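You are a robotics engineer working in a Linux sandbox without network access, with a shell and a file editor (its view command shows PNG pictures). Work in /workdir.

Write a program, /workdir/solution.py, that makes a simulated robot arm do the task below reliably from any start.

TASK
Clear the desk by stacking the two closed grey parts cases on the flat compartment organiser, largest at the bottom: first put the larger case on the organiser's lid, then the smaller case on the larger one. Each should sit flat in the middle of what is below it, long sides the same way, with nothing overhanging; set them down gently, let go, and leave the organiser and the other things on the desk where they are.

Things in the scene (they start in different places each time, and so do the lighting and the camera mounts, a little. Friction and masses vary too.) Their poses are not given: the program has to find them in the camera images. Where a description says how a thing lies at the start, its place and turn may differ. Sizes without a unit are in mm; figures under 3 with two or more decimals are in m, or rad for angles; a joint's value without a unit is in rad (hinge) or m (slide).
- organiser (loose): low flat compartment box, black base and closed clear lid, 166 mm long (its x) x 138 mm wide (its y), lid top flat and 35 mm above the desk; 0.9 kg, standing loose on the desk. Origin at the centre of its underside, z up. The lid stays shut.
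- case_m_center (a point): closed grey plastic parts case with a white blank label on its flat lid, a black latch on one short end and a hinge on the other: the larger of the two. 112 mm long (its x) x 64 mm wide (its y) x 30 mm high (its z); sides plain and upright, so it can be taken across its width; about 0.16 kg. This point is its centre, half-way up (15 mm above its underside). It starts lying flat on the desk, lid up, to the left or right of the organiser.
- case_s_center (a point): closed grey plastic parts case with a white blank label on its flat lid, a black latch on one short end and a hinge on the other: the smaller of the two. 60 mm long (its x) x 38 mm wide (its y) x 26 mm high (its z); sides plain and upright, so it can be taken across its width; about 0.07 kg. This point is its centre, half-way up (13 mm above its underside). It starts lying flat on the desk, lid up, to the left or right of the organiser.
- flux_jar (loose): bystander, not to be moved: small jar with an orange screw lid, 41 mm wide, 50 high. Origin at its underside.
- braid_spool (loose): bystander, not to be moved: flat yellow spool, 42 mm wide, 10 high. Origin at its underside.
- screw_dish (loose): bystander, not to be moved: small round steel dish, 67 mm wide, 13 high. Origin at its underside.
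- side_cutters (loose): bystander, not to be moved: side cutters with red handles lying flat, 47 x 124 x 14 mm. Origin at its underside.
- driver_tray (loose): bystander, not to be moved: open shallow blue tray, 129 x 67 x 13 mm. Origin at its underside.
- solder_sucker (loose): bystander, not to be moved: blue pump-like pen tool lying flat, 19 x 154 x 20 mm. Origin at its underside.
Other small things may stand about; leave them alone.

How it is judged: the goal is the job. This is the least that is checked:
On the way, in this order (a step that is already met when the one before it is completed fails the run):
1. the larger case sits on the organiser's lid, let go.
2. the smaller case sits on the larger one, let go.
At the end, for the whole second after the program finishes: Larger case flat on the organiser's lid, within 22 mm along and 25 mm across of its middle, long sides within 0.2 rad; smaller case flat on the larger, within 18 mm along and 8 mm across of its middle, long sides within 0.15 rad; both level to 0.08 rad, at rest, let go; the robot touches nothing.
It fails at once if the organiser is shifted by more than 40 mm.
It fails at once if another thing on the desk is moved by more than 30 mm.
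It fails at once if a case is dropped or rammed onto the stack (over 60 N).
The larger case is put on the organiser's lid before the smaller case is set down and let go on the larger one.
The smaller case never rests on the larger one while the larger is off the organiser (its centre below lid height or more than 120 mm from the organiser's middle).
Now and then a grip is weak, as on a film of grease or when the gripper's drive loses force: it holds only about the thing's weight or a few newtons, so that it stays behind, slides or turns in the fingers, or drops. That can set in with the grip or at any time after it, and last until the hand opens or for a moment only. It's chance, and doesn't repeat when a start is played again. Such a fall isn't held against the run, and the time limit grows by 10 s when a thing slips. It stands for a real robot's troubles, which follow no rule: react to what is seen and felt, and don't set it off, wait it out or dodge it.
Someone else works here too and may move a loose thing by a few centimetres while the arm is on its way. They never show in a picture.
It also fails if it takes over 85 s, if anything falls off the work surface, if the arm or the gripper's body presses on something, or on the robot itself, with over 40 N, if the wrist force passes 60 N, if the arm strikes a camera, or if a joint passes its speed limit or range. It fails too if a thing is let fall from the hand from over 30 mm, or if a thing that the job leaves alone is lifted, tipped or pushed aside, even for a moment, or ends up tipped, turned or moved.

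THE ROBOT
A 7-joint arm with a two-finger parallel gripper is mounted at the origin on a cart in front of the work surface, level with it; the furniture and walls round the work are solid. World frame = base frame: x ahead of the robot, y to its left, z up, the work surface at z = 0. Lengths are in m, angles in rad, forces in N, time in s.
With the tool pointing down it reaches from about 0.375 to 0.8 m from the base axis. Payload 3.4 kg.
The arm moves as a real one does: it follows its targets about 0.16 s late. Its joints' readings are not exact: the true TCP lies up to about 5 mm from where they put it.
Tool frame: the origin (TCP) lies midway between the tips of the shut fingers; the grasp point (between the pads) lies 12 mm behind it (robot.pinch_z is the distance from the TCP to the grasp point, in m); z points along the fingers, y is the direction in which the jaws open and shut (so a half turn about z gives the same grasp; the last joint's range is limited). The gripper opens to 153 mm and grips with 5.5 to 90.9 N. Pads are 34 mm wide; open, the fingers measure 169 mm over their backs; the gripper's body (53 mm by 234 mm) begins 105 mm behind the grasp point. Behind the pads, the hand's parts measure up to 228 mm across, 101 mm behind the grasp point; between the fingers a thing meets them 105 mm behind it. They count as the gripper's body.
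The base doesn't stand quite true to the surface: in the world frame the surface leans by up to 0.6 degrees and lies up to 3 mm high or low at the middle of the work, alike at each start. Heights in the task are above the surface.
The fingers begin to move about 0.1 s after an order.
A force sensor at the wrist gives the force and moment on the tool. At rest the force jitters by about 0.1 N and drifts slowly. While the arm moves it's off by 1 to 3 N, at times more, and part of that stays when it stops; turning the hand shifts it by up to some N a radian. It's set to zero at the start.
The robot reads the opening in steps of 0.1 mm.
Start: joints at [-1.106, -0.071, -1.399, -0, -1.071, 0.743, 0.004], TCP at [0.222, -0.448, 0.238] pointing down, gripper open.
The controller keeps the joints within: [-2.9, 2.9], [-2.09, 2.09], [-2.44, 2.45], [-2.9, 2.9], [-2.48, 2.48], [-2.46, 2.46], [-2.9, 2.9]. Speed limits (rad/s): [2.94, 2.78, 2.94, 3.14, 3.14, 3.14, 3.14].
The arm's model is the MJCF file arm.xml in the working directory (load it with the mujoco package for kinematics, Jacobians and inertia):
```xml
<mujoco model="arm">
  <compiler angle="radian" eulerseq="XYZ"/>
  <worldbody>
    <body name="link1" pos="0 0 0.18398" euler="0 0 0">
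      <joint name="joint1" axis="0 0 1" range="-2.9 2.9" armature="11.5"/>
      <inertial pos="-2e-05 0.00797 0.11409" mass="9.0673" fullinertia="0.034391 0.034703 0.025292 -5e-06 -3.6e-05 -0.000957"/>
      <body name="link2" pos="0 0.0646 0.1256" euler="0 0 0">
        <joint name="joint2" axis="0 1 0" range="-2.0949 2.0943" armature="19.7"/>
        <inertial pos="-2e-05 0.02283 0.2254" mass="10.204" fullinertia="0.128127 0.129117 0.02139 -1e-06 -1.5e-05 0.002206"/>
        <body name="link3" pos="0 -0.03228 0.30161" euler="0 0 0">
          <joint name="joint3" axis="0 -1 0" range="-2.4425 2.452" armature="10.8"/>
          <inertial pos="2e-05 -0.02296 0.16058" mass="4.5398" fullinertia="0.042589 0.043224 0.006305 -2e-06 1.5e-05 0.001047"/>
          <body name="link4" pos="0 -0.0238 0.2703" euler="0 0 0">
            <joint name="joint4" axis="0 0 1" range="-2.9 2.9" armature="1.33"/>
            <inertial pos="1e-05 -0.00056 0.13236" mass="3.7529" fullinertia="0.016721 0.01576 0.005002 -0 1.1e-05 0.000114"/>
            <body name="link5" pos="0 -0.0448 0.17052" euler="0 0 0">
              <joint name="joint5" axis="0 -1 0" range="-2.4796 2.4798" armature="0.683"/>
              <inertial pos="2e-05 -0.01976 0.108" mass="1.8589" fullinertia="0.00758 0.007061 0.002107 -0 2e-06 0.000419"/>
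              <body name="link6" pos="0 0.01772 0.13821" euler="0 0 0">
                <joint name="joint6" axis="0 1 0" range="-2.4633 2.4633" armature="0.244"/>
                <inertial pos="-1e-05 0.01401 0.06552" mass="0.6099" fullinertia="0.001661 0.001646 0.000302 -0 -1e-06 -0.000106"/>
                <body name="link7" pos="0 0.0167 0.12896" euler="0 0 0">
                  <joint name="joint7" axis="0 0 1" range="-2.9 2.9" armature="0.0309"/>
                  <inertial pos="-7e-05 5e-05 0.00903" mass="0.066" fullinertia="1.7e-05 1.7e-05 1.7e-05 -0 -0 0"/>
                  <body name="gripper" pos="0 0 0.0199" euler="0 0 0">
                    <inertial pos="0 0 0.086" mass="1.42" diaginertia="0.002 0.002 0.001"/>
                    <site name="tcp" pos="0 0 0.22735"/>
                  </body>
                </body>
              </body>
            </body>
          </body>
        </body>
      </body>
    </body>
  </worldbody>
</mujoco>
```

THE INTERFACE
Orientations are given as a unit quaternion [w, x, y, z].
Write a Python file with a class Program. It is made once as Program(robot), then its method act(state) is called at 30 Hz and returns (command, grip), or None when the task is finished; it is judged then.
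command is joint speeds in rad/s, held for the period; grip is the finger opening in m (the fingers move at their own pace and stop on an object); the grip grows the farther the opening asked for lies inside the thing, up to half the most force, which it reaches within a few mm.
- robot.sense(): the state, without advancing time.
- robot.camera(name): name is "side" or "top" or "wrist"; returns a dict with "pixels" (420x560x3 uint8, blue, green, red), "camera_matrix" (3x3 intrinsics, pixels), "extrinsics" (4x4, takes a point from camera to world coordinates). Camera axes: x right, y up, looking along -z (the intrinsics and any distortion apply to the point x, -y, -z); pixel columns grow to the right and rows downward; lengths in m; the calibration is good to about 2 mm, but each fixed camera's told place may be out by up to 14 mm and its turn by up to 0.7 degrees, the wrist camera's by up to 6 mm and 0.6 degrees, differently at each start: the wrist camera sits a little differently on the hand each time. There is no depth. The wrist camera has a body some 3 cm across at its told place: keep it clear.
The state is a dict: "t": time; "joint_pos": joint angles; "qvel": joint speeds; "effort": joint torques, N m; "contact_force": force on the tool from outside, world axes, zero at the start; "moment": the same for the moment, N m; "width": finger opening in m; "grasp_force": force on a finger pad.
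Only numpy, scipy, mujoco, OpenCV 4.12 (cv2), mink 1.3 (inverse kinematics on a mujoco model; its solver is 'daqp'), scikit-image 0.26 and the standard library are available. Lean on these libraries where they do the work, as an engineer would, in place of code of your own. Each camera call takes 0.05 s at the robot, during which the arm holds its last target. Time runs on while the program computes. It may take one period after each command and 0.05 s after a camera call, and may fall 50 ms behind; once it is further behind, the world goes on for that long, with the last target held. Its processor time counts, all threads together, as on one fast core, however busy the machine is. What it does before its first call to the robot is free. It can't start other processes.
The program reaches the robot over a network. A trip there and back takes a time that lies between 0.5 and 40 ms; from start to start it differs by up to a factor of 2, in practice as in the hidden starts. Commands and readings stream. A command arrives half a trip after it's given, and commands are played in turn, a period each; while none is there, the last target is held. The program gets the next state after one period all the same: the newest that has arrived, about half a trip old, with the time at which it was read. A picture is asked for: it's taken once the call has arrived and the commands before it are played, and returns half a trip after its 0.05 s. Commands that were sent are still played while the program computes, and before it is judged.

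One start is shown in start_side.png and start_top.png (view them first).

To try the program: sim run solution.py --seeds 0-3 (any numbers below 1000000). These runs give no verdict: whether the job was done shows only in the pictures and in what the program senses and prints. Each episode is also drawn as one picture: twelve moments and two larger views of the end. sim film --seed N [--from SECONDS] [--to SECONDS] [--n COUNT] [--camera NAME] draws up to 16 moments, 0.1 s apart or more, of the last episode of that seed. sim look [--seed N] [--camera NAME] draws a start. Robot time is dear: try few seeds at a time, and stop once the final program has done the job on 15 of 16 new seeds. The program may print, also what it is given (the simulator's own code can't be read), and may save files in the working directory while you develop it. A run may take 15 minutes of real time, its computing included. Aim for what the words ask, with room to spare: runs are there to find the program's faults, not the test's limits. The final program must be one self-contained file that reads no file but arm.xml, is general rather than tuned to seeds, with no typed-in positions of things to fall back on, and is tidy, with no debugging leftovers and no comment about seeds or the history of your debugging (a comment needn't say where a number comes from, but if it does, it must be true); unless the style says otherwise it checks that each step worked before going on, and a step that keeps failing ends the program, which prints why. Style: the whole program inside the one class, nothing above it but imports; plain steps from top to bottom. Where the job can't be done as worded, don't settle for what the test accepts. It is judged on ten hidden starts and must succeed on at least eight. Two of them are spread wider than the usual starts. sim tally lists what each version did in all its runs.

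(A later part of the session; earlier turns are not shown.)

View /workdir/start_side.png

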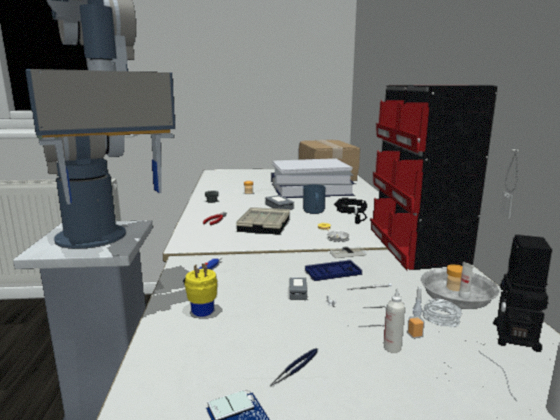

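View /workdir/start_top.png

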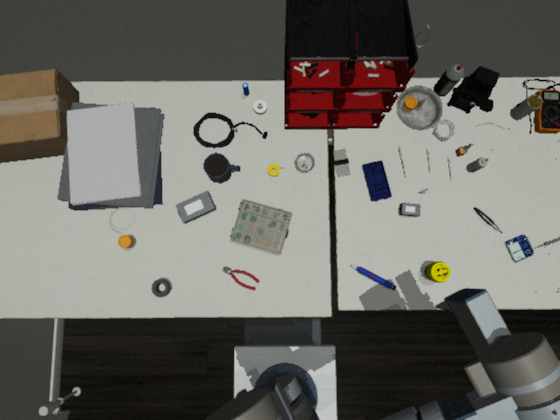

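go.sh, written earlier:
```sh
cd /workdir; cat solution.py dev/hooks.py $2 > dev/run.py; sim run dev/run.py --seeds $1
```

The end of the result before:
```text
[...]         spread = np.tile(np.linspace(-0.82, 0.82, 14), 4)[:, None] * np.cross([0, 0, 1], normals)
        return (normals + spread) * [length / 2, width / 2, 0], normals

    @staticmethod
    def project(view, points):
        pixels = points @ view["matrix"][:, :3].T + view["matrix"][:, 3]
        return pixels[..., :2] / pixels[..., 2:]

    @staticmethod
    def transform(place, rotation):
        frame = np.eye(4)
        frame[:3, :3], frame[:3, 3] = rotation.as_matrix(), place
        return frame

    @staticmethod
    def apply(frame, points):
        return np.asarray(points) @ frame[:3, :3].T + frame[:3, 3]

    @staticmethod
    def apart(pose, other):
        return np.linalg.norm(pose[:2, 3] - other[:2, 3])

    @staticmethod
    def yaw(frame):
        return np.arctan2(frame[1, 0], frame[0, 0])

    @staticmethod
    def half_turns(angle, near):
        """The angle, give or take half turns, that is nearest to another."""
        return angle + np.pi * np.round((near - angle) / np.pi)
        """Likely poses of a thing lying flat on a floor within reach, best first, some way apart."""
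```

```bash
cd /workdir && sed -n 1,330p solution.py
```

```bash
cd /workdir && sed -n 330,760p solution.py
```

```text
from collections import namedtuple
from itertools import count

import cv2
import mink
import mujoco
import numpy as np
from scipy.ndimage import gaussian_filter1d, uniform_filter1d
from scipy.optimize import least_squares
from scipy.spatial.transform import Rotation


class Program:
    """Stacks the larger case on the organiser, then the smaller case on the larger.

    The top camera says roughly where things are; the wrist camera measures each one just
    before it is used. A thing's pose is the 4x4 frame of the middle of its lid (x along, z up).
    A hand pose is [x, y, z, yaw, pitch, roll] of the TCP, pointing down at zero pitch and roll.
    Steps that take time are generators which yield one joint-speed command per period.
    """

    ORGANISER, LARGE, SMALL = "organiser", "larger case", "smaller case"
    SIZE = {ORGANISER: (0.166, 0.138, 0.035), LARGE: (0.112, 0.064, 0.030),
            SMALL: (0.060, 0.038, 0.026)}
    # Length and width of the rectangular mark on each lid, measured in wrist pictures: the
    # organiser's bright raised rib and the cases' labels.
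    MARK = {ORGANISER: (0.146, 0.1187), LARGE: (0.0586, 0.0324), SMALL: (0.0312, 0.019)}
    BASE = {LARGE: ORGANISER, SMALL: LARGE}
    # Error along, across and in yaw beyond which a case is placed again.
    TOLERANCE = {LARGE: (0.013, 0.013, 0.10), SMALL: (0.011, 0.005, 0.08)}

    PERIOD = 1 / 30
    TRIES = 5
    OPEN = 0.153
    PAD_WIDTH, FINGER_THICKNESS = 0.034, 0.008
    TIP_HEIGHT = 0.010      # of the fingertips above a gripped case's underside
    VIEW_HEIGHT = 0.14      # of the TCP for travelling empty and for looking
    TALL = 0.11             # height allowed for a thing of unknown height
    WORK_AREA = ((0.5, 0.0), 0.6)   # centre and radius of a disc that holds the arm's reach
    CELL = 0.0025           # grid of the plan views
    # How far a fit may stray from its start: shifts along x, y, z and turns about them.
    FLAT = (0.03, 0.03, 0.0007, 0.001, 0.001, 0.5)
    GRIPPED = (0.03, 0.03, 0.001, 0.001, 0.001, 0.5)
    SLID = (0.03, 0.03, 0.005, 0.001, 0.001, 0.5)
    LEANING = (0.03, 0.03, 0.005, 0.3, 0.3, 0.5)

    # The weight of evidence, the share of the edges in sight that was found, and the pose.
    Fit = namedtuple("Fit", "evidence share pose", defaults=(-np.inf, 0.0, None))

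    class Setback(Exception):
        """A step did not work."""

    def __init__(self, robot):
        cv2.setNumThreads(1)
        self.robot = robot
        model = mujoco.MjModel.from_xml_path("arm.xml")
        self.planned = mink.Configuration(model)
        self.measured = mink.Configuration(model)
        self.reach = mink.FrameTask("tcp", "site", position_cost=1.0, orientation_cost=0.3)
        self.posture = mink.PostureTask(model, cost=1e-3 * np.array([1, 1, 1, 10, 1, 3, 0.01]))
        self.limits = [mink.ConfigurationLimit(model),
                       mink.VelocityLimit(model, {f"joint{i}": 2.2 for i in range(1, 8)})]
        self.grip = self.OPEN
        self.held = None
        self.released = None
        self.last_pick_time = 72.0      # leaves time to finish one more pick and place
        self.pose = {}
        self.camera_error = np.zeros(3)
        self.steps = self.job()

    def act(self, state):
        self.state = state
        self.measured.update(state["joint_pos"])
        try:
            return next(self.steps), self.grip
        except StopIteration:
            return None
        except self.Setback as why:
            self.say(f"giving up: {why}")
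            return None

    # ---------------------------------------------------------------- the job

    def job(self):
        self.start()
        yield from self.find(self.ORGANISER)
        self.calibrate_wrist_camera()
        self.require(self.ORGANISER)
        yield from self.stack(self.LARGE)
        yield from self.stack(self.SMALL)
        self.look(self.ORGANISER)
        if not self.seated(self.LARGE):
            raise self.Setback(self.describe(self.LARGE))
        self.say("both cases are stacked")

    def start(self):
        """Note the start pose and take the overview while the arm is out of the way."""
        self.planned.update(self.state["joint_pos"])
        self.posture.set_target(self.planned.q)
        tool = self.tool()
        self.home = self.hand = np.r_[tool[:3, 3], self.yaw(tool) % (2 * np.pi), 0.0, 0.0]
        self.mount = np.linalg.inv(tool) @ self.robot.camera("wrist")["extrinsics"]
        self.overview = self.picture("top")

    def stack(self, case):
        """Put a case on its base, until it is seen to sit well there."""
        base = self.BASE[case]
        for tries in count():
            if base in self.BASE and not self.seated(base) and not self.on_base(case):
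                yield from self.stack(base)
            yield from self.find(case)
            if self.on_base(case):
                self.look(base)
                self.say(self.describe(case))
                if self.seated(case):
                    return
            if tries == self.TRIES or self.state["t"] > self.last_pick_time:
                raise self.Setback(f"the {case} is not in place, with no tries or no time left")
            try:
                yield from self.pick(case)
                yield from self.carry(case)
                yield from self.set_down(case)
            except self.Setback as why:
                self.say(why)
                yield from self.recover(case)

    def find(self, name):
        """Hover over a thing and measure it: where it was last seen, else by a new overview."""
        for guess in [self.pose[name]] if name in self.pose else self.guesses(name):
            if (yield from self.inspect(name, guess)):
                return
        yield from self.move(self.home)
        self.overview = self.picture("top")
        for guess in self.guesses(name):
            if (yield from self.inspect(name, guess)):
                return
        raise self.Setback(f"the {name} is not to be seen lying lid up")

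    def guesses(self, name):
        return self.search(self.overview, name, 0.0, *self.WORK_AREA, spacing=0.06)[:3]

    def inspect(self, name, guess):
        """Hover over a guessed pose and say whether the thing is there."""
        self.grip = self.OPEN
        height = max(self.VIEW_HEIGHT, guess[2, 3] + 0.07)
        yaw = self.hand_at(guess)[3]
        # Standing off along the tool's x keeps the hand's body from hiding the far end.
        place = guess[:2, 3] + 0.025 * np.array([np.cos(yaw), np.sin(yaw)])
        yield from self.move([*place, height, yaw, 0.0, 0.0])
        yield from self.wait(1.0, lambda: self.state["width"] > self.OPEN - 0.002)
        return self.look(name, guess)

    def pick(self, case):
        """Line the fingers up just above the case, grip it across its width and lift it."""
        _, width, height = self.SIZE[case]
        for _ in range(self.TRIES):
            shift, gap = self.finger_room(case)
            self.grip = width + 2 * gap
            expected = self.pose[case]
            above = self.hand_at(expected, (shift, 0, 0.025))
            yield from self.move([*above[:2], self.hand[2], *above[3:]], settle=False)
            yield from self.move(above)
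            self.require(case)
            if self.apart(self.pose[case], expected) < 0.009:
                break
            yield from self.rise(self.VIEW_HEIGHT)
            self.require(case)
        else:
            raise self.Setback(f"the {case} does not lie still")

        lid = self.pose[case]
        yield from self.move(self.hand_at(lid, (shift, 0, 0.016)))
        if (yield from self.feel_towards(self.hand_at(lid, (shift, 0, self.TIP_HEIGHT - height)))):
            if self.apply(np.linalg.inv(lid), self.hand[:3])[2] > -0.008:
                raise self.Setback(f"a finger met something at the {case}")
            yield from self.rise(self.hand[2] + 0.002)

        self.grip = width - 0.008
        yield from self.wait(1.2, lambda: self.state["grasp_force"] > 20)
        yield from self.wait(0.15)
        if abs(self.state["width"] - width) > 0.004:
            raise self.Setback(f"the fingers did not close on the {case}")
        self.held, self.picked_at = case, self.hand
        self.in_hand = np.linalg.inv(self.frame(self.hand)) @ lid
        yield from self.rise(self.hand[2] + 0.03)
        if self.state["grasp_force"] < 10:
            raise self.Setback(f"the grip on the {case} is too weak to carry it")
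        self.look_in_hand()

    def carry(self, case):
        """Bring the case over the middle of its base, following the base if that has moved."""
        base = self.BASE[case]
        for _ in range(self.TRIES):
            expected = self.pose[base]
            # Standing off along the tool's x lets the camera see the base past the held case.
            lookout = self.stacking_pose(case, 0.025)
            lookout[:2] += 0.035 * self.frame(lookout)[:2, 0]
            yield from self.travel(lookout)
            self.look_in_hand()
            self.require(base)
            if self.apart(self.pose[base], expected) < 0.01:
                break
        else:
            raise self.Setback(f"the {base} does not lie still")
        if base in self.BASE and self.look(self.BASE[base]) and not self.seated(base):
            raise self.Setback(self.describe(base))
        above = self.stacking_pose(case, 0.022)
        yield from self.move([*above[:2], self.hand[2], *above[3:]], settle=False)
        yield from self.move(above, speed=0.2)

    def set_down(self, case):
        """Creep down until the case is felt to rest, let go and rise clear."""
        if not (yield from self.feel_towards(self.stacking_pose(case, -0.015), creep=0.025)):
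            raise self.Setback(f"the {case} did not come to rest on the {self.BASE[case]}")
        yield from self.let_go()

    def recover(self, case):
        """Get the hand empty and back up; a case still held goes back where it was picked up."""
        if self.held:
            try:
                yield from self.settle()
                if np.linalg.norm(self.hand[:2] - self.picked_at[:2]) > 0.005:
                    above = self.picked_at + [0, 0, 0.05, 0, 0, 0]
                    yield from self.travel(above)
                    yield from self.move(above, speed=0.2)
                yield from self.feel_towards(self.picked_at - [0, 0, 0.01, 0, 0, 0], creep=0.016)
                yield from self.let_go()
                yield from self.find(self.BASE[case])
                return
            except self.Setback as why:
                self.say(why)
        yield from self.let_go()

    def say(self, message):
        print(f"{self.state['t']:.1f} s: {message}")

    def error(self, case):
        """How far a case is from flat in the middle of its base: along, across, turn, up, tilt."""
        offset = np.linalg.inv(self.pose[self.BASE[case]]) @ self.pose[case]
        return (*offset[:2, 3], self.half_turns(self.yaw(offset), 0.0),
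                offset[2, 3] - self.SIZE[case][2], np.linalg.norm(offset[:2, 2]))

    def on_base(self, case):
        base = self.BASE[case]
        return case in self.pose and self.covers(base, self.pose[base], self.pose[case][:3, 3], 0.0)

    def seated(self, case):
        return np.all(np.abs(self.error(case)) < (*self.TOLERANCE[case], 0.012, 0.08))

    def describe(self, case):
        along, across, turn, _, _ = self.error(case)
        return (f"the {case} lies {along * 1000:.1f} mm along, {across * 1000:.1f} mm across "
                f"and {turn:.3f} rad from the middle of the {self.BASE[case]}")

    # ---------------------------------------------------------------- planning

    def hand_at(self, lid, point=(0, 0, 0)):
        """The hand pose at a point in a lid's frame, square to the lid and along it.

        Of the two ways round, it takes the one that leaves the last joint nearer mid-range.
        """
        neutral = np.arctan2(lid[1, 3], lid[0, 3]) + np.pi
        neutral += np.clip(self.hand[3] - neutral, -0.4, 0.4)
        yaw, pitch, roll = Rotation.from_matrix(lid[:3, :3]).as_euler("ZYX")
        turned = self.half_turns(yaw, neutral)
        sign = np.round(np.cos(turned - yaw))
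        return np.r_[self.apply(lid, point), turned, sign * pitch, sign * roll]

    def stacking_pose(self, case, clearance):
        """The hand pose that holds the case flat at a clearance above the middle of its base."""
        over = self.hand_at(self.pose[self.BASE[case]], (0, 0, self.SIZE[case][2] + clearance))
        way = np.sign(self.in_hand[0, 0])
        tool = self.frame(over) @ np.diag([way, -way, -1, 1]) @ np.linalg.inv(self.in_hand)
        yaw, pitch, roll = Rotation.from_matrix(tool[:3, :3] * [1, -1, -1]).as_euler("ZYX")
        return np.r_[tool[:3, 3], self.half_turns(yaw, over[3]), pitch, roll]

    def finger_room(self, case):
        """Choose the grip's shift along the case and the gap each side that avoid neighbours."""
        length, width, height = self.SIZE[case]
        view = self.picture("wrist")
        lid = self.pose[case]
        options = []
        for gap in (0.010, 0.007, 0.004):
            for shift in np.array([0, 0.5, -0.5, 1, -1]) * (length - self.PAD_WIDTH) / 3:
                along, out, side = np.meshgrid(
                    shift + np.linspace(-1, 1, 11) * (self.PAD_WIDTH / 2 + 0.003),
                    np.linspace(0.004, gap + self.FINGER_THICKNESS + 0.003, 8), [-1, 1])
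                points = self.apply(lid, np.stack(
                    [along, side * (width / 2 + out), np.full_like(out, -height / 2)], -1))
                light, warm, seen = self.sample(view, points)
                blocked = (seen > 0.5) & ((light < -1.3) | (np.abs(warm) > 0.35))
                for other, pose in self.pose.items():
                    if other != case and pose[2, 3] > lid[2, 3] - height / 2:
                        blocked |= self.covers(other, pose, points, 0.002)
                options.append((blocked.mean() + 0.4 * abs(shift) - 1.5 * gap, shift, gap))
        return min(options)[1:]

    def clear_height(self, goal):
        """The TCP height at which the held case passes over all that the overview shows."""
        length, width, _ = self.SIZE[self.held]
        plan, to_world = self.plan_view(self.overview, 0.03, *self.WORK_AREA)
        clutter = (plan[..., 0] < -1.0) | (np.abs(plan[..., 1]) > 0.35)
        clutter = cv2.morphologyEx(np.uint8(clutter), cv2.MORPH_OPEN, np.ones((12, 12)))
        rows, columns = np.nonzero(clutter)
        points = np.c_[columns, rows, np.ones(len(rows))] @ to_world.T
        for name, pose in self.pose.items():
            points = points[~self.covers(name, pose, points, 0.015)]
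        path = np.array([self.between(self.hand, goal, s) for s in np.linspace(0, 1, 20)])
        distance = np.linalg.norm(points[:, None, :2] - path[:, :2], axis=2)
        sweep = np.hypot(length, width) / 2 + 0.02
        tops = [self.TALL if np.any(distance < sweep) else 0.02]
        tops += [pose[2, 3] for name, pose in self.pose.items()
                 if name != self.held and np.any(self.covers(name, pose, path, sweep))]
        return max(tops) + 0.022 + self.TIP_HEIGHT

    # ---------------------------------------------------------------- moving

    def command(self, hand):
        """Joint speeds that take the planned arm to a hand pose in one period."""
        if self.held and self.state["width"] < self.SIZE[self.held][1] - 0.005:
            self.note_release()
            self.last_pick_time += 10.0
            raise self.Setback(f"the {self.released} slipped out of the fingers")
        self.hand = np.array(hand, float)
        self.reach.set_target(mink.SE3.from_matrix(self.frame(hand)))
        speeds = mink.solve_ik(self.planned, [self.reach, self.posture], self.PERIOD, "daqp",
                               1e-6, limits=self.limits)
        self.planned.integrate_inplace(speeds, self.PERIOD)
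        return speeds
```

```text

    def wait(self, seconds, until=lambda: False):
        for _ in range(round(seconds / self.PERIOD)):
            if until():
                return
            yield self.command(self.hand)

    def settle(self):
        yield from self.wait(0.15)
        yield from self.wait(0.8, lambda: np.abs(self.state["qvel"]).max() < 0.008)

    def move(self, goal, speed=0.5, settle=True):
        """Move smoothly to a hand pose at the given top speed; back off from a collision."""
        start, goal = self.hand, np.array(goal, float)
        if np.linalg.norm(self.apply(self.frame(goal), [0, 0, -0.25])[:2]) < 0.28:
            raise self.Setback("the wrist would have to come too close to the arm's base")
        distance = np.linalg.norm(goal[:3] - start[:3])
        turn = np.max(np.abs(goal[3:] - start[3:]) * [1, 3, 3])
        if distance + turn > 1e-4:
            seconds = max(1.9 * distance / speed, 2.8 * distance ** 0.5, turn / 0.9, 0.25)
            periods = round(seconds / self.PERIOD)
            resting = self.state["contact_force"]
            for s in np.arange(1, periods + 1) / periods:
                if np.linalg.norm(self.state["contact_force"] - resting) > 20:
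                    raise self.Setback("the hand ran into something")
                yield self.command(self.between(start, goal, s ** 3 * (10 - 15 * s + 6 * s * s)))
        if settle:
            yield from self.settle()

    def rise(self, height, settle=True):
        yield from self.move([*self.hand[:2], max(height, self.hand[2]), *self.hand[3:]],
                             speed=0.25, settle=settle)

    def travel(self, goal):
        """Carry the held case to a pose, or as near above it as the things on the way allow."""
        height = max(goal[2], self.hand[2], self.clear_height(goal))
        yield from self.rise(height, settle=False)
        yield from self.move([*goal[:2], height, *goal[3:]], speed=0.35)

    def feel_towards(self, goal, creep=0.0):
        """Go slowly to a pose, creeping over the last stretch; stop at a touch and report it."""
        start = self.hand
        length = np.linalg.norm(goal[:3] - start[:3])
        gone = np.r_[np.arange(0, length - creep, 0.022 * self.PERIOD),
                     np.arange(max(length - creep, 0), length, 0.008 * self.PERIOD), [length] * 8]
        resting = min(self.state["contact_force"][2], 5.0)
        for share in gone / length:
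            if self.state["contact_force"][2] - resting > 4.0:
                # The targets run ahead of the arm, so they are taken back to where it is.
                yield self.command([*self.tool()[:3, 3], *self.hand[3:]])
                yield from self.settle()
                return True
            yield self.command(start + share * (goal - start))
        return False

    def let_go(self):
        """Part the fingers a little, back out and rise to travelling height."""
        if self.held:
            self.note_release()
        if self.state["width"] > self.grip + 0.001:
            self.grip = min(self.state["width"] + 0.014, self.OPEN)
        yield from self.wait(1.0, lambda: self.state["width"] > self.grip - 0.003)
        yield from self.settle()
        back = self.apply(self.frame(self.hand), [0, 0, -0.04])
        yield from self.move([*back, *self.hand[3:]], speed=0.25, settle=False)
        height = max(self.VIEW_HEIGHT, self.hand[2])
        yield from self.move([*self.hand[:2], height, self.hand[3], 0.0, 0.0], settle=False)

    def note_release(self):
        self.pose[self.held] = self.tool() @ self.in_hand
        self.held, self.released = None, self.held

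    # ---------------------------------------------------------------- seeing

    def picture(self, camera):
        """Take a picture, as layers: log brightness and log red/blue against the desk, in sight."""
        shot = self.robot.camera(camera)
        frame = shot["extrinsics"].copy()
        view = {"pixels": shot["pixels"], "camera": camera, "focal": shot["camera_matrix"][0, 0]}
        if camera == "wrist":
            view["tool"] = frame @ np.linalg.inv(self.mount)
            frame[:3, 3] += view["tool"][:3, :3] @ self.camera_error
        view["eye"] = frame[:3, 3]
        view["matrix"] = shot["camera_matrix"] @ np.diag([1, -1, -1]) @ np.linalg.inv(frame)[:3]

        seen = np.ones(shot["pixels"].shape[:2], np.float32)
        if camera == "wrist":
            inner, half = self.state["width"] / 2, self.PAD_WIDTH / 2
            self.hide(view, seen, view["tool"], (-0.024, -0.12, -0.14), (0.03, 0.12, -0.113))
            for side in (-1, 1):
                self.hide(view, seen, view["tool"], (-half, side * inner, -0.113),
                          (half, side * (inner + 0.012), 0.002))
        logs = np.log(shot["pixels"].astype(np.float32) + 3)
        light = logs.mean(axis=2)
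        warm = cv2.GaussianBlur(logs[..., 2] - logs[..., 0], (0, 0), 0.7)
        desk = (seen > 0) & (light >= np.median(light[seen > 0]))
        view["layers"] = np.dstack([light - np.median(light[desk]), warm - np.median(warm[desk]),
                                    seen])
        return view

    def calibrate_wrist_camera(self):
        """Find where the camera really sits on the hand from the corners of the blue pads."""
        view = self.picture("wrist")
        blue = np.uint8(view["layers"][..., 1] < -0.35)
        blue = cv2.morphologyEx(blue, cv2.MORPH_OPEN, np.ones((3, 3)))
        rows, columns = np.nonzero(blue)
        # The blue begins about 2 mm in from the finger's corner.
        corners = np.array([[0.002 - self.PAD_WIDTH / 2, side * self.state["width"] / 2, 0.0]
                            for side in (-1, 1)])
        corners = self.apply(view["tool"], corners)
        told = self.project(view, corners)
        found = []
        for (column, row), other in zip(told, told[::-1, 0]):
            near = (np.abs(columns - column) < 30) & (np.abs(rows - row - 5) < 25)
            if near.sum() < 100:
                self.say("the pads are not in sight, so the camera's told place is kept")
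                return
            inner = columns[near].max() if other > column else columns[near].min()
            found.append([inner, rows[near].min()])
        axes = view["tool"][:3, :3]
        error = least_squares(
            lambda e: (self.project(view, corners - axes @ e) - found).ravel(), np.zeros(3)).x
        if np.abs(error).max() < 0.012:
            self.camera_error = error

    def look(self, name, guess=None):
        """Measure a thing, widely round a guess or else near its last pose; say if it is there."""
        guess, radius = (self.pose[name], 0.07) if guess is None else (guess, 0.12)
        view = self.picture("wrist")
        for other, pose in self.pose.items():
            if other == self.held:
                self.hide_thing(view, other, view["tool"] @ self.in_hand)
            elif other != name and pose[2, 3] > guess[2, 3] + 0.015:
                self.hide_thing(view, other, pose)
        larger = [other for other in self.pose
                  if self.SIZE[other] > self.SIZE[name] and other != self.held]

        def floors(point, margin):
            return [0.0] + [self.pose[other][2, 3] for other in larger
                            if self.covers(other, self.pose[other], point, margin)]

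        unmoved = self.resting_pose(name, guess, max(floors(guess[:3, 3], 0.0)))
        best = self.fit(view, name, unmoved, self.FLAT)
        # The held case hides much, so then a good fit at the old place is not second-guessed.
        if self.held and best.share > 0.75 and self.apart(best.pose, unmoved) < 0.005:
            self.pose[name] = best.pose
            return True
        candidates = [self.search(view, name, floor, guess[:2, 3], radius, 0.009)
                      for floor in floors(guess[:3, 3], radius)]
        resting = [start for starts in candidates for start in starts[:5] if
                   abs(start[2, 3] - self.SIZE[name][2] - max(floors(start[:3, 3], 0.0))) < 0.001]
        best = self.improve(best, view, name, resting, self.FLAT, margin=8)
        if best.share < 0.75 and name == self.released and not self.held:
            tilts = [(0.5, 0, 0), (-0.5, 0, 0), (0, 0.35, 0), (0, -0.35, 0)]
            leaning = [start @ self.transform((0, 0, 0.01), Rotation.from_rotvec(tilt))
                       for starts in candidates for start in starts[:2] for tilt in tilts]
            tilted = self.improve(best, view, name, leaning, self.LEANING, margin=30)
            if tilted is not best and 0.75 < tilted.pose[2, 2] < 0.995:
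                best = tilted
        if best.share > 0.6:
            self.pose[name] = best.pose
        return best.share > 0.6

    def resting_pose(self, name, pose, floor):
        """The pose of a thing laid flat on a floor, keeping its place and turn."""
        return self.transform((*pose[:2, 3], floor + self.SIZE[name][2]),
                              Rotation.from_euler("z", self.yaw(pose)))

    def require(self, name):
        if not self.look(name):
            raise self.Setback(f"the {name} is not where it was expected")

    def look_in_hand(self):
        """Measure how the held case lies between the fingers."""
        view = self.picture("wrist")
        start = view["tool"] @ self.in_hand
        best = self.fit(view, self.held, start, self.GRIPPED)
        if best.share < 0.7:
            slid = [start @ self.transform((x, 0, z), Rotation.identity())
                    for x in (-0.012, 0, 0.012) for z in (0, -0.01)]
            best = self.improve(best, view, self.held, slid, self.SLID, margin=25)
        if best.share < 0.4:
            raise self.Setback(f"the {self.held} is not in the hand as it was gripped")
        self.in_hand = np.linalg.inv(view["tool"]) @ best.pose

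    def search(self, view, name, floor, centre, radius, spacing):
        """Likely poses of a thing lying flat on a floor within reach, best first, some way apart."""
        length, width, height = self.SIZE[name]
        plan, to_world = self.plan_view(view, floor + height, centre, radius + 0.6 * length)
        light, warm, seen = cv2.split(plan)
        seen = np.float32(seen > 0.99)
        if name == self.ORGANISER:
            # Its compartments leave fine detail that a median filter removes; shadows do not.
            smooth = cv2.GaussianBlur(light, (0, 0), 0.6)
            fill = np.clip(np.abs(smooth - cv2.medianBlur(smooth, 5)) / 0.01 - 0.3, 0, 1)
            fill = cv2.morphologyEx(fill, cv2.MORPH_CLOSE, np.ones((3, 3))) * (light > -1.5)
            fill = 2 * fill - 0.8
        else:
            # The grey plastic is slightly bluer than the desk, in light and in shade.
            fill = np.float32(np.interp(-warm, [0.01, 0.05, 0.2, 0.35], [0, 1, 1, 0]))
        layers = cv2.merge([light, warm, fill * seen, cv2.erode(seen, np.ones((3, 3)))])

        size = len(plan)
        cells = np.dstack([*np.meshgrid(np.arange(size), np.arange(size)), np.ones((size, size))])
        places = cells @ to_world.T
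        reach = np.hypot(places[..., 0], places[..., 1])
        allowed = np.uint8((reach > 0.3) & (reach < 0.82) & (places[..., 0] > 0.2)
                           & (np.linalg.norm(places[..., :2] - centre, axis=2) < radius))
        found = []
        for yaw in np.arange(0, np.pi, np.pi / 36):
            turn = cv2.getRotationMatrix2D((size // 2, size // 2), np.degrees(yaw), 1)
            score = self.match(name, *cv2.split(cv2.warpAffine(layers, turn, (size, size))))
            score[cv2.warpAffine(allowed, turn, (size, size)) == 0] = -1
            for _ in range(3):
                _, best, _, cell = cv2.minMaxLoc(score)
                cv2.circle(score, cell, round(spacing / self.CELL), -1, -1)
                place = to_world @ [*cv2.invertAffineTransform(turn) @ [*cell, 1], 1]
                found.append((best, yaw, *place[:3]))
        poses = []
        for best, yaw, *place in sorted(found, reverse=True):
            if best > 0.1 and all(np.linalg.norm(p[:3, 3] - place) > spacing for p in poses):
                poses.append(self.transform(place, Rotation.from_euler("z", yaw)))
        return poses

    def match(self, name, light, warm, fill, seen):
        """Score each cell of a plan view as the middle of the thing, lying along the rows."""
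        length, width, _ = self.SIZE[name]

        def mean(layer, long, wide):
            return cv2.blur(layer, tuple(int(d / self.CELL / 2) * 2 + 1 for d in (long, wide)))

        def ring(inner, outer):
            share = np.prod(inner) / np.prod(outer)
            return (mean(fill, *outer) - share * mean(fill, *inner)) / (1 - share)

        def slopes(layer, full):
            return [np.clip(cv2.Sobel(layer, -1, *axis) / (4 * full), -1, 1) * seen
                    for axis in ((1, 0), (0, 1))]

        def sides(along, across, long, wide, polarity):
            along, across = mean(along, 0, 0.9 * wide), mean(across, 0.9 * long, 0)
            dx, dy = round(long / 2 / self.CELL), round(wide / 2 / self.CELL)
            return np.array([np.roll(along, dx, 1), polarity * np.roll(along, -dx, 1),
                             np.roll(across, dy, 0), polarity * np.roll(across, -dy, 0)])

        if name == self.ORGANISER:
            along, across = np.abs(slopes(light, 0.2))
            outline = (sides(along - across, across - along, length, width, 1)
                       + sides(*slopes(warm, 0.1), length, width, -1))
            outside = ring((length + 0.008, width + 0.008), (length + 0.03, width + 0.03))
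            return mean(fill, length, width) - 0.25 * outside + 0.5 * outline.mean(axis=0)
        label = self.MARK[name]
        edges = sides(*slopes(light, 0.25), *label, -1)
        outside = ring((length, width), (length + 0.02, width + 0.02))
        rim = ring(label, (length, width)) - 0.5 * outside - 0.5 * mean(fill, *label)
        return 0.5 * rim + 0.25 * edges.mean(axis=0) + 0.25 * edges.min(axis=0)

    def improve(self, fit, view, name, starts, slack, margin):
        """The best fit from the start poses if it is good and clearly beats a given fit."""
        best = max((self.fit(view, name, start, slack) for start in starts),
                   key=lambda other: other.evidence, default=fit)
        return best if best.share > 0.7 and best.evidence > fit.evidence + margin else fit

    def fit(self, view, name, start, slack):
        """Fit a thing's edges to a picture, from a start pose.

        A label sits a few millimetres towards one end, so the mark's shift is a seventh unknown.
        """
        def moved(change):
            return start @ self.transform(change[:3], Rotation.from_rotvec(change[3:6]))

        def misses(change):
            shifted = points + np.outer(is_mark, [change[6], 0, 0])
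            pixels = self.project(view, self.apply(moved(change), shifted))
            return np.sum((pixels - edges) * normals, axis=1) * millimetres

        def residuals(change):
            robust = np.arctan(misses(change) / scale) * scale
            return np.r_[np.sqrt(weights) * robust, change / (*slack, 0.0012)]

        millimetres = 1000 * np.linalg.norm(view["eye"] - start[:3, 3]) / view["focal"]
        change = np.zeros(7)
        for span, scale in ((0.007, 3.0), (0.005, 1.5), (0.003, 1.0)):
            points, is_mark, normals, edges, total = self.find_edges(
                view, name, moved(change), change[6], span)
            if len(points) < 12:
                return self.Fit()
            weights = 1.0 + is_mark
            change = least_squares(residuals, change, method="lm", x_scale="jac", xtol=1e-3,
                                   ftol=1e-3, max_nfev=50).x
        found = np.sum(weights / (1 + (misses(change) / 1.7) ** 4))
        return self.Fit(found - 1.5 * (total - found), found / max(total, 45), moved(change))

    def find_edges(self, view, name, pose, shift, span):
        """Look for a thing's edges within a span either side of where a pose puts them.

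        Returns the model points whose edge was found, which of them are marks, the edges' normals
        and places in the picture, and the number of points in sight, marks counting double.
        """
        length, width, height = self.SIZE[name]
        marks = self.rectangle(*self.MARK[name])
        if name == self.ORGANISER:
            points, normals = self.rectangle(length + 0.001, width)
        else:
            points, normals = self.rectangle(length - 0.001, width - 0.001)
            # Where a wall faces the camera, the case's outline is that wall's foot.
            eye = self.apply(np.linalg.inv(pose), view["eye"])
            points[np.sum((eye - points) * normals, axis=1) > 0, 2] = -height
        is_mark = np.arange(len(points) + len(marks[0])) >= len(points)
        points, normals = np.r_[points, marks[0]], np.r_[normals, marks[1]]
        shifted = points + np.outer(is_mark, [shift, 0, 0])

        # Profiles across the edges, in steps of a quarter of a millimetre.
        offsets = np.arange(-span - 0.006, span + 0.0061, 0.00025)
        tangents = np.cross([0, 0, 1], normals)
        probes = (shifted[:, None, None] + offsets[:, None, None] * normals[:, None, None]
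                  + np.linspace(-0.002, 0.002, 5)[:, None] * tangents[:, None, None])
        light, warm, seen = self.sample(view, self.apply(pose, probes)).mean(axis=-1)
        lighter = gaussian_filter1d(light, 2.5, order=1) * 10
        warmer = gaussian_filter1d(warm, 4, order=1) * 12
        plain = 1 / (1 + (uniform_filter1d(np.abs(lighter), 12) / 0.1) ** 2)
        plain_inside, plain_outside = np.roll(plain, 16, axis=1), np.roll(plain, -16, axis=1)
        if name == self.ORGANISER:
            rim = (np.tanh(-warmer / 0.1) + np.tanh(np.abs(lighter) / 0.3)) * plain_outside
            mark = (light - np.maximum(np.roll(light, 6, axis=1), np.roll(light, -6, axis=1))) / 0.1
        else:
            rim = np.tanh(warmer / 0.08) + np.tanh(np.abs(lighter) / 0.4)
            rim *= np.where(points[:, 2:] < 0, 1.0, 0.25 + 0.75 * plain_inside)
            mark = -lighter / 0.4 * plain_inside * plain_outside
        strength = np.where(is_mark[:, None], mark, rim) * (seen > 0.99) * (np.abs(offsets) <= span)
        sighted = seen[:, np.abs(offsets) < 0.004].min(axis=1) > 0.99
        found = sighted & (strength.max(axis=1) > 0.3)

        edges = shifted + offsets[strength.argmax(axis=1), None] * normals
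        pixels = self.project(view, self.apply(pose, edges))
        runs = self.project(view, self.apply(pose, edges + 0.001 * tangents)) - pixels
        across = runs[:, ::-1] * [1, -1] / np.linalg.norm(runs, axis=1, keepdims=True)
        total = np.sum(1.0 + is_mark[sighted])
        return points[found], is_mark[found], across[found], pixels[found], total

    def plan_view(self, view, height, centre, radius):
        """A picture's layers on a level square grid, and the map from its cells to the world."""
        half = int(radius / self.CELL)
        corner = np.array(centre) - half * self.CELL
        to_world = np.array([[self.CELL, 0, corner[0]], [0, self.CELL, corner[1]],
                             [0, 0, height], [0, 0, 1]])
        layers = view["layers"]
        pixels_per_cell = view["focal"] * self.CELL / (view["eye"][2] - height)
        if pixels_per_cell > 1:
            layers = cv2.GaussianBlur(layers, (0, 0), 0.4 * pixels_per_cell)
        plan = cv2.warpPerspective(layers, view["matrix"] @ to_world, (2 * half + 1,) * 2,
                                   flags=cv2.INTER_CUBIC | cv2.WARP_INVERSE_MAP)
        return plan, to_world

    def sample(self, view, points):
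        """The layers of a picture at world points."""
        pixels = np.float32(self.project(view, points)).reshape(len(points), -1, 2)
        values = cv2.remap(view["layers"], pixels, None, cv2.INTER_LINEAR)
        return np.moveaxis(values.reshape(*points.shape[:-1], 3), -1, 0)

    def hide(self, view, seen, frame, low, high):
        """Mark what lies behind a box, given by two corners in a frame, as out of sight."""
        corners = np.stack(np.meshgrid(*zip(low, high)), -1).reshape(-1, 3)
        pixels = self.project(view, self.apply(frame, corners))
        cv2.fillConvexPoly(seen, cv2.convexHull(np.int32(np.round(pixels))), 0)

    def hide_thing(self, view, name, pose):
        length, width, height = self.SIZE[name]
        seen = view["layers"][..., 2].copy()
        half = np.array([length / 2 + 0.003, width / 2 + 0.001])
        self.hide(view, seen, pose, (*-half, -height), (*half, 0))
        view["layers"][..., 2] = seen

    # ---------------------------------------------------------------- geometry

    def tool(self):
        return self.measured.get_transform_frame_to_world("tcp", "site").as_matrix()

    def frame(self, hand):
        return self.transform(hand[:3], Rotation.from_euler("ZYX", [*hand[3:5], hand[5] + np.pi]))

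    def covers(self, name, pose, points, margin):
        """Whether points lie over a thing's footprint, widened by a margin."""
        local = (points[..., :2] - pose[:2, 3]) @ pose[:2, :2]
        return np.all(np.abs(local) < np.array(self.SIZE[name][:2]) / 2 + margin, axis=-1)

    @staticmethod
    def between(start, goal, share):
        """A hand pose part of the way along an arc round the arm's base."""
        hand = start + share * (goal - start)
        first, last = complex(*start[:2]), complex(*goal[:2])
        place = first * (last / first) ** share
        hand[:2] = place.real, place.imag
        return hand

    @staticmethod
    def rectangle(length, width):
        """Points spread along a rectangle's sides, and their outward normals."""
        normals = np.repeat([[1.0, 0, 0], [-1, 0, 0], [0, 1, 0], [0, -1, 0]], 14, axis=0)
        spread = np.tile(np.linspace(-0.82, 0.82, 14), 4)[:, None] * np.cross([0, 0, 1], normals)
        return (normals + spread) * [length / 2, width / 2, 0], normals

    @staticmethod
    def project(view, points):
        pixels = points @ view["matrix"][:, :3].T + view["matrix"][:, 3]
        return pixels[..., :2] / pixels[..., 2:]

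    @staticmethod
    def transform(place, rotation):
        frame = np.eye(4)
        frame[:3, :3], frame[:3, 3] = rotation.as_matrix(), place
        return frame

    @staticmethod
    def apply(frame, points):
        return np.asarray(points) @ frame[:3, :3].T + frame[:3, 3]

    @staticmethod
    def apart(pose, other):
        return np.linalg.norm(pose[:2, 3] - other[:2, 3])

    @staticmethod
    def yaw(frame):
        return np.arctan2(frame[1, 0], frame[0, 0])

    @staticmethod
    def half_turns(angle, near):
        """The angle, give or take half turns, that is nearest to another."""
        return angle + np.pi * np.round((near - angle) / np.pi)
```

```bash
cd /workdir && cat dev/go.sh; ls dev; cat dev/hook*.py 2>/dev/null | head -80; grep -n '"pixels"\]\|"camera"\]' solution.py; sim tally | tail -40
```

```text
cd /workdir; cat solution.py dev/hooks.py $2 > dev/run.py; sim run dev/run.py --seeds $1
ed.py
forces.py
go.sh
hooks.py
j.py
l1.py
l2.py
lean.py
meas.py
off.py
one.py
orgdet.py
orgv.py
probe.py
probe2.py
rect.py
replay.py
resid.py
run.py
show.py
stress.py
t1.py
top2.py
topdet.py


import pickle, time, os
Base = Program
class Recorder:
    def __init__(s, robot, owner): s.r, s.o = robot, owner
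    def camera(s, n):
        c = s.r.camera(n); s.o.out('shots', (n, c, s.o.state)); s.o.n += 1; return c
class Program(Base):
    def __init__(s, robot):
        s.n=0; s.fits=[]; f=f'data/r{time.time_ns()}.pkl'; s.f=open(f,'wb'); print(f); s.verbose=os.path.exists('dev/verbose')
        super().__init__(Recorder(robot, s))
    def out(s,k,v): pickle.dump((k,v),s.f); s.f.flush()
    def act(s, st):
        try: r = super().act(st)
        except Exception:
            import traceback; print(traceback.format_exc()); r = None
        s.out('log',(st, s.hand.copy(), s.tool()[:3,3], s.grip, s.held))
        return r
    def calibrate_wrist_camera(s):
        super().calibrate_wrist_camera(); s.out('mount',s.mount); print('cam',(s.camera_error*1000).round(1))
    def fit(s,*a):
        r=super().fit(*a)
        if not s.fits: s.fits.append(r.share)
        return r
    def improve(s, *a, **k):
        r = super().improve(*a, **k); s.fits.append(r.share); return r
    def finger_room(s,c):
        r=super().finger_room(c)
        if r!=(0,.01): print('  room',c,np.round(r,4))
        return r
    def clear_height(s,g):
        r=super().clear_height(g)
        if r>.12: print('  high carry')
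        return r
    def feel_towards(s,g,**k):
        r=yield from super().feel_towards(g,**k)
        if r: print('  touch %.1f s, %.1f mm vs expected'%(s.state['t'],(s.hand[2]-g[2]-(.015 if k else 0))*1e3))
        return r
    def rec(s, kind, name, before, args, pose, ok):
        s.out('looks',dict(kind=kind,name=name,before=before,args=args,pose=pose,ok=ok,shot=s.n-1,sup=s.fits[-1]))
        if s.verbose or len(s.fits)>2 or s.fits[-1]<.75:
            print('  %.1f'%s.state['t'],kind,name,ok,np.round(s.fits,2),*(() if pose is None else ((pose[:3,3]*1000).round(1),'%.3f'%s.yaw(pose),pose[2,:2].round(2))))
    def snap(s):
        s.fits=[]
        return dict(pose=dict(s.pose),held=s.held,in_hand=getattr(s,'in_hand',None),camera_error=s.camera_error)
    def look(s, name, *a, **k):
        b=s.snap(); ok=super().look(name,*a,**k); s.rec('look',name,b,a,s.pose.get(name),ok); return ok
    def look_in_hand(s):
        b=s.snap(); ok=False
        try: r=super().look_in_hand(); ok=True; return r
        finally: s.rec('hand',b['held'],b,(),s.in_hand,ok)
408:        view = {"pixels": shot["pixels"], "camera": camera, "focal": shot["camera_matrix"][0, 0]}
415:        seen = np.ones(shot["pixels"].shape[:2], np.float32)
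422:        logs = np.log(shot["pixels"].astype(np.float32) + 3)
version 1, dev/probe.py: 2 runs, on seeds 1-2; peak wrist force 0 N, highest fall 0 mm, largest shift of a thing to be left alone 0 mm
version 2, dev/probe2.py: 1 runs, on seeds 2; peak wrist force 4 N, highest fall 0 mm, largest shift of a thing to be left alone 0 mm
version 3, dev/run.py: 2 runs, on seeds 1-2; peak wrist force 60 N, highest fall 0 mm, largest shift of a thing to be left alone 0 mm
version 4, dev/run.py: 4 runs, on seeds 2-5; peak wrist force 61 N, highest fall 0 mm, largest shift of a thing to be left alone 0 mm
version 5, dev/run.py: 3 runs, on seeds 2-3,5; peak wrist force 14 N, highest fall 0 mm, largest shift of a thing to be left alone 0 mm
version 6, dev/run.py: 4 runs, on seeds 20,48,99,109; peak wrist force 14 N, highest fall 3 mm, largest shift of a thing to be left alone 0 mm
version 7, dev/run.py: 4 runs, on seeds 200-203; peak wrist force 14 N, highest fall 0 mm, largest shift of a thing to be left alone 0 mm
version 8, dev/run.py: 1 runs, on seeds 203; peak wrist force 13 N, highest fall 1 mm, largest shift of a thing to be left alone 0 mm
version 9, dev/run.py: 1 runs, on seeds 201; peak wrist force 12 N, highest fall 0 mm, largest shift of a thing to be left alone 0 mm
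version 10, dev/run.py: 1 runs, on seeds 203; peak wrist force 45 N, highest fall 2 mm, largest shift of a thing to be left alone 0 mm
The program as it stands hasn't run.
```

```bash
cd /workdir && python - <<'E'
s=open('solution.py').read()
def rep(a,b):
    global s
    assert s.count(a)==1,a
    s=s.replace(a,b)
rep('"""Likely poses of a thing lying flat on a floor within reach, best first, some way apart."""','"""Likely poses of a thing lying flat on a floor within reach, spaced out, best first."""')
rep("# centre and radius of a disc that holds the arm's reach","# centre and radius of the part of the desk that is searched")
rep('view = {"pixels": shot["pixels"], "camera": camera, "focal": shot["camera_matrix"][0, 0]}','view = {"focal": shot["camera_matrix"][0, 0]}')
open('solution.py','w').write(s)
E
awk 'length>100{print FILENAME": "FNR}' solution.py; python -m py_compile solution.py; cp solution.py dev/final_v1.py; sim run solution.py --seeds 300-303
```

```text
seed 300: ran (45.23 s, 4.07 s of it while the program computed)
  peaks (forces smoothed over 0.04 s; joint_speed as a share of its limit): {'wrist_N': 13.23, 'joint_speed': 0.5}; upsets: ['case_m was moved 15 mm at 1.7 s']
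  printed:
    19.9 s: the larger case lies 7.6 mm along, 0.4 mm across and 0.007 rad from the middle of the organiser
    27.8 s: the smaller case slipped out of the fingers
    43.3 s: the smaller case lies -0.4 mm along, -1.1 mm across and -0.007 rad from the middle of the larger case
    43.3 s: both cases are stacked
seed 301: ran (39.03 s, 3.52 s of it while the program computed)
  peaks (forces smoothed over 0.04 s; joint_speed as a share of its limit): {'wrist_N': 13.59, 'joint_speed': 0.5}; upsets: ['case_m was moved 23 mm at 1.8 s']
  printed:
    21.2 s: the larger case lies -0.4 mm along, -1.7 mm across and -0.011 rad from the middle of the organiser
    37.1 s: the smaller case lies 1.9 mm along, -0.4 mm across and 0.001 rad from the middle of the larger case
    37.1 s: both cases are stacked
seed 302: ran (40.3 s, 3.94 s of it while the program computed)
  peaks (forces smoothed over 0.04 s; joint_speed as a share of its limit): {'wrist_N': 11.07, 'joint_speed': 0.59}; upsets: ['case_m was moved 35 mm at 5.1 s']
  printed:
    3.1 s: the pads are not in sight, so the camera's told place is kept
    20.9 s: the larger case lies -0.5 mm along, -0.7 mm across and -0.008 rad from the middle of the organiser
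    38.8 s: giving up: the smaller case is not to be seen lying lid up
seed 303: ran (38.24 s, 3.38 s of it while the program computed)
  peaks (forces smoothed over 0.04 s; joint_speed as a share of its limit): {'wrist_N': 11.08, 'joint_speed': 0.33}
  printed:
    21.0 s: the larger case lies -0.5 mm along, -1.6 mm across and -0.011 rad from the middle of the organiser
    36.3 s: the smaller case lies -2.1 mm along, -0.9 mm across and 0.001 rad from the middle of the larger case
    36.3 s: both cases are stacked
seed 300 drawn, picture: /workdir/pics/film_27_300.png
seed 301 drawn, picture: /workdir/pics/film_27_301.png
seed 302 drawn, picture: /workdir/pics/film_27_302.png
seed 303 drawn, picture: /workdir/pics/film_27_303.png
4 run
```

View /workdir/pics/film_27_302.png

View /workdir/pics/film_27_300.png

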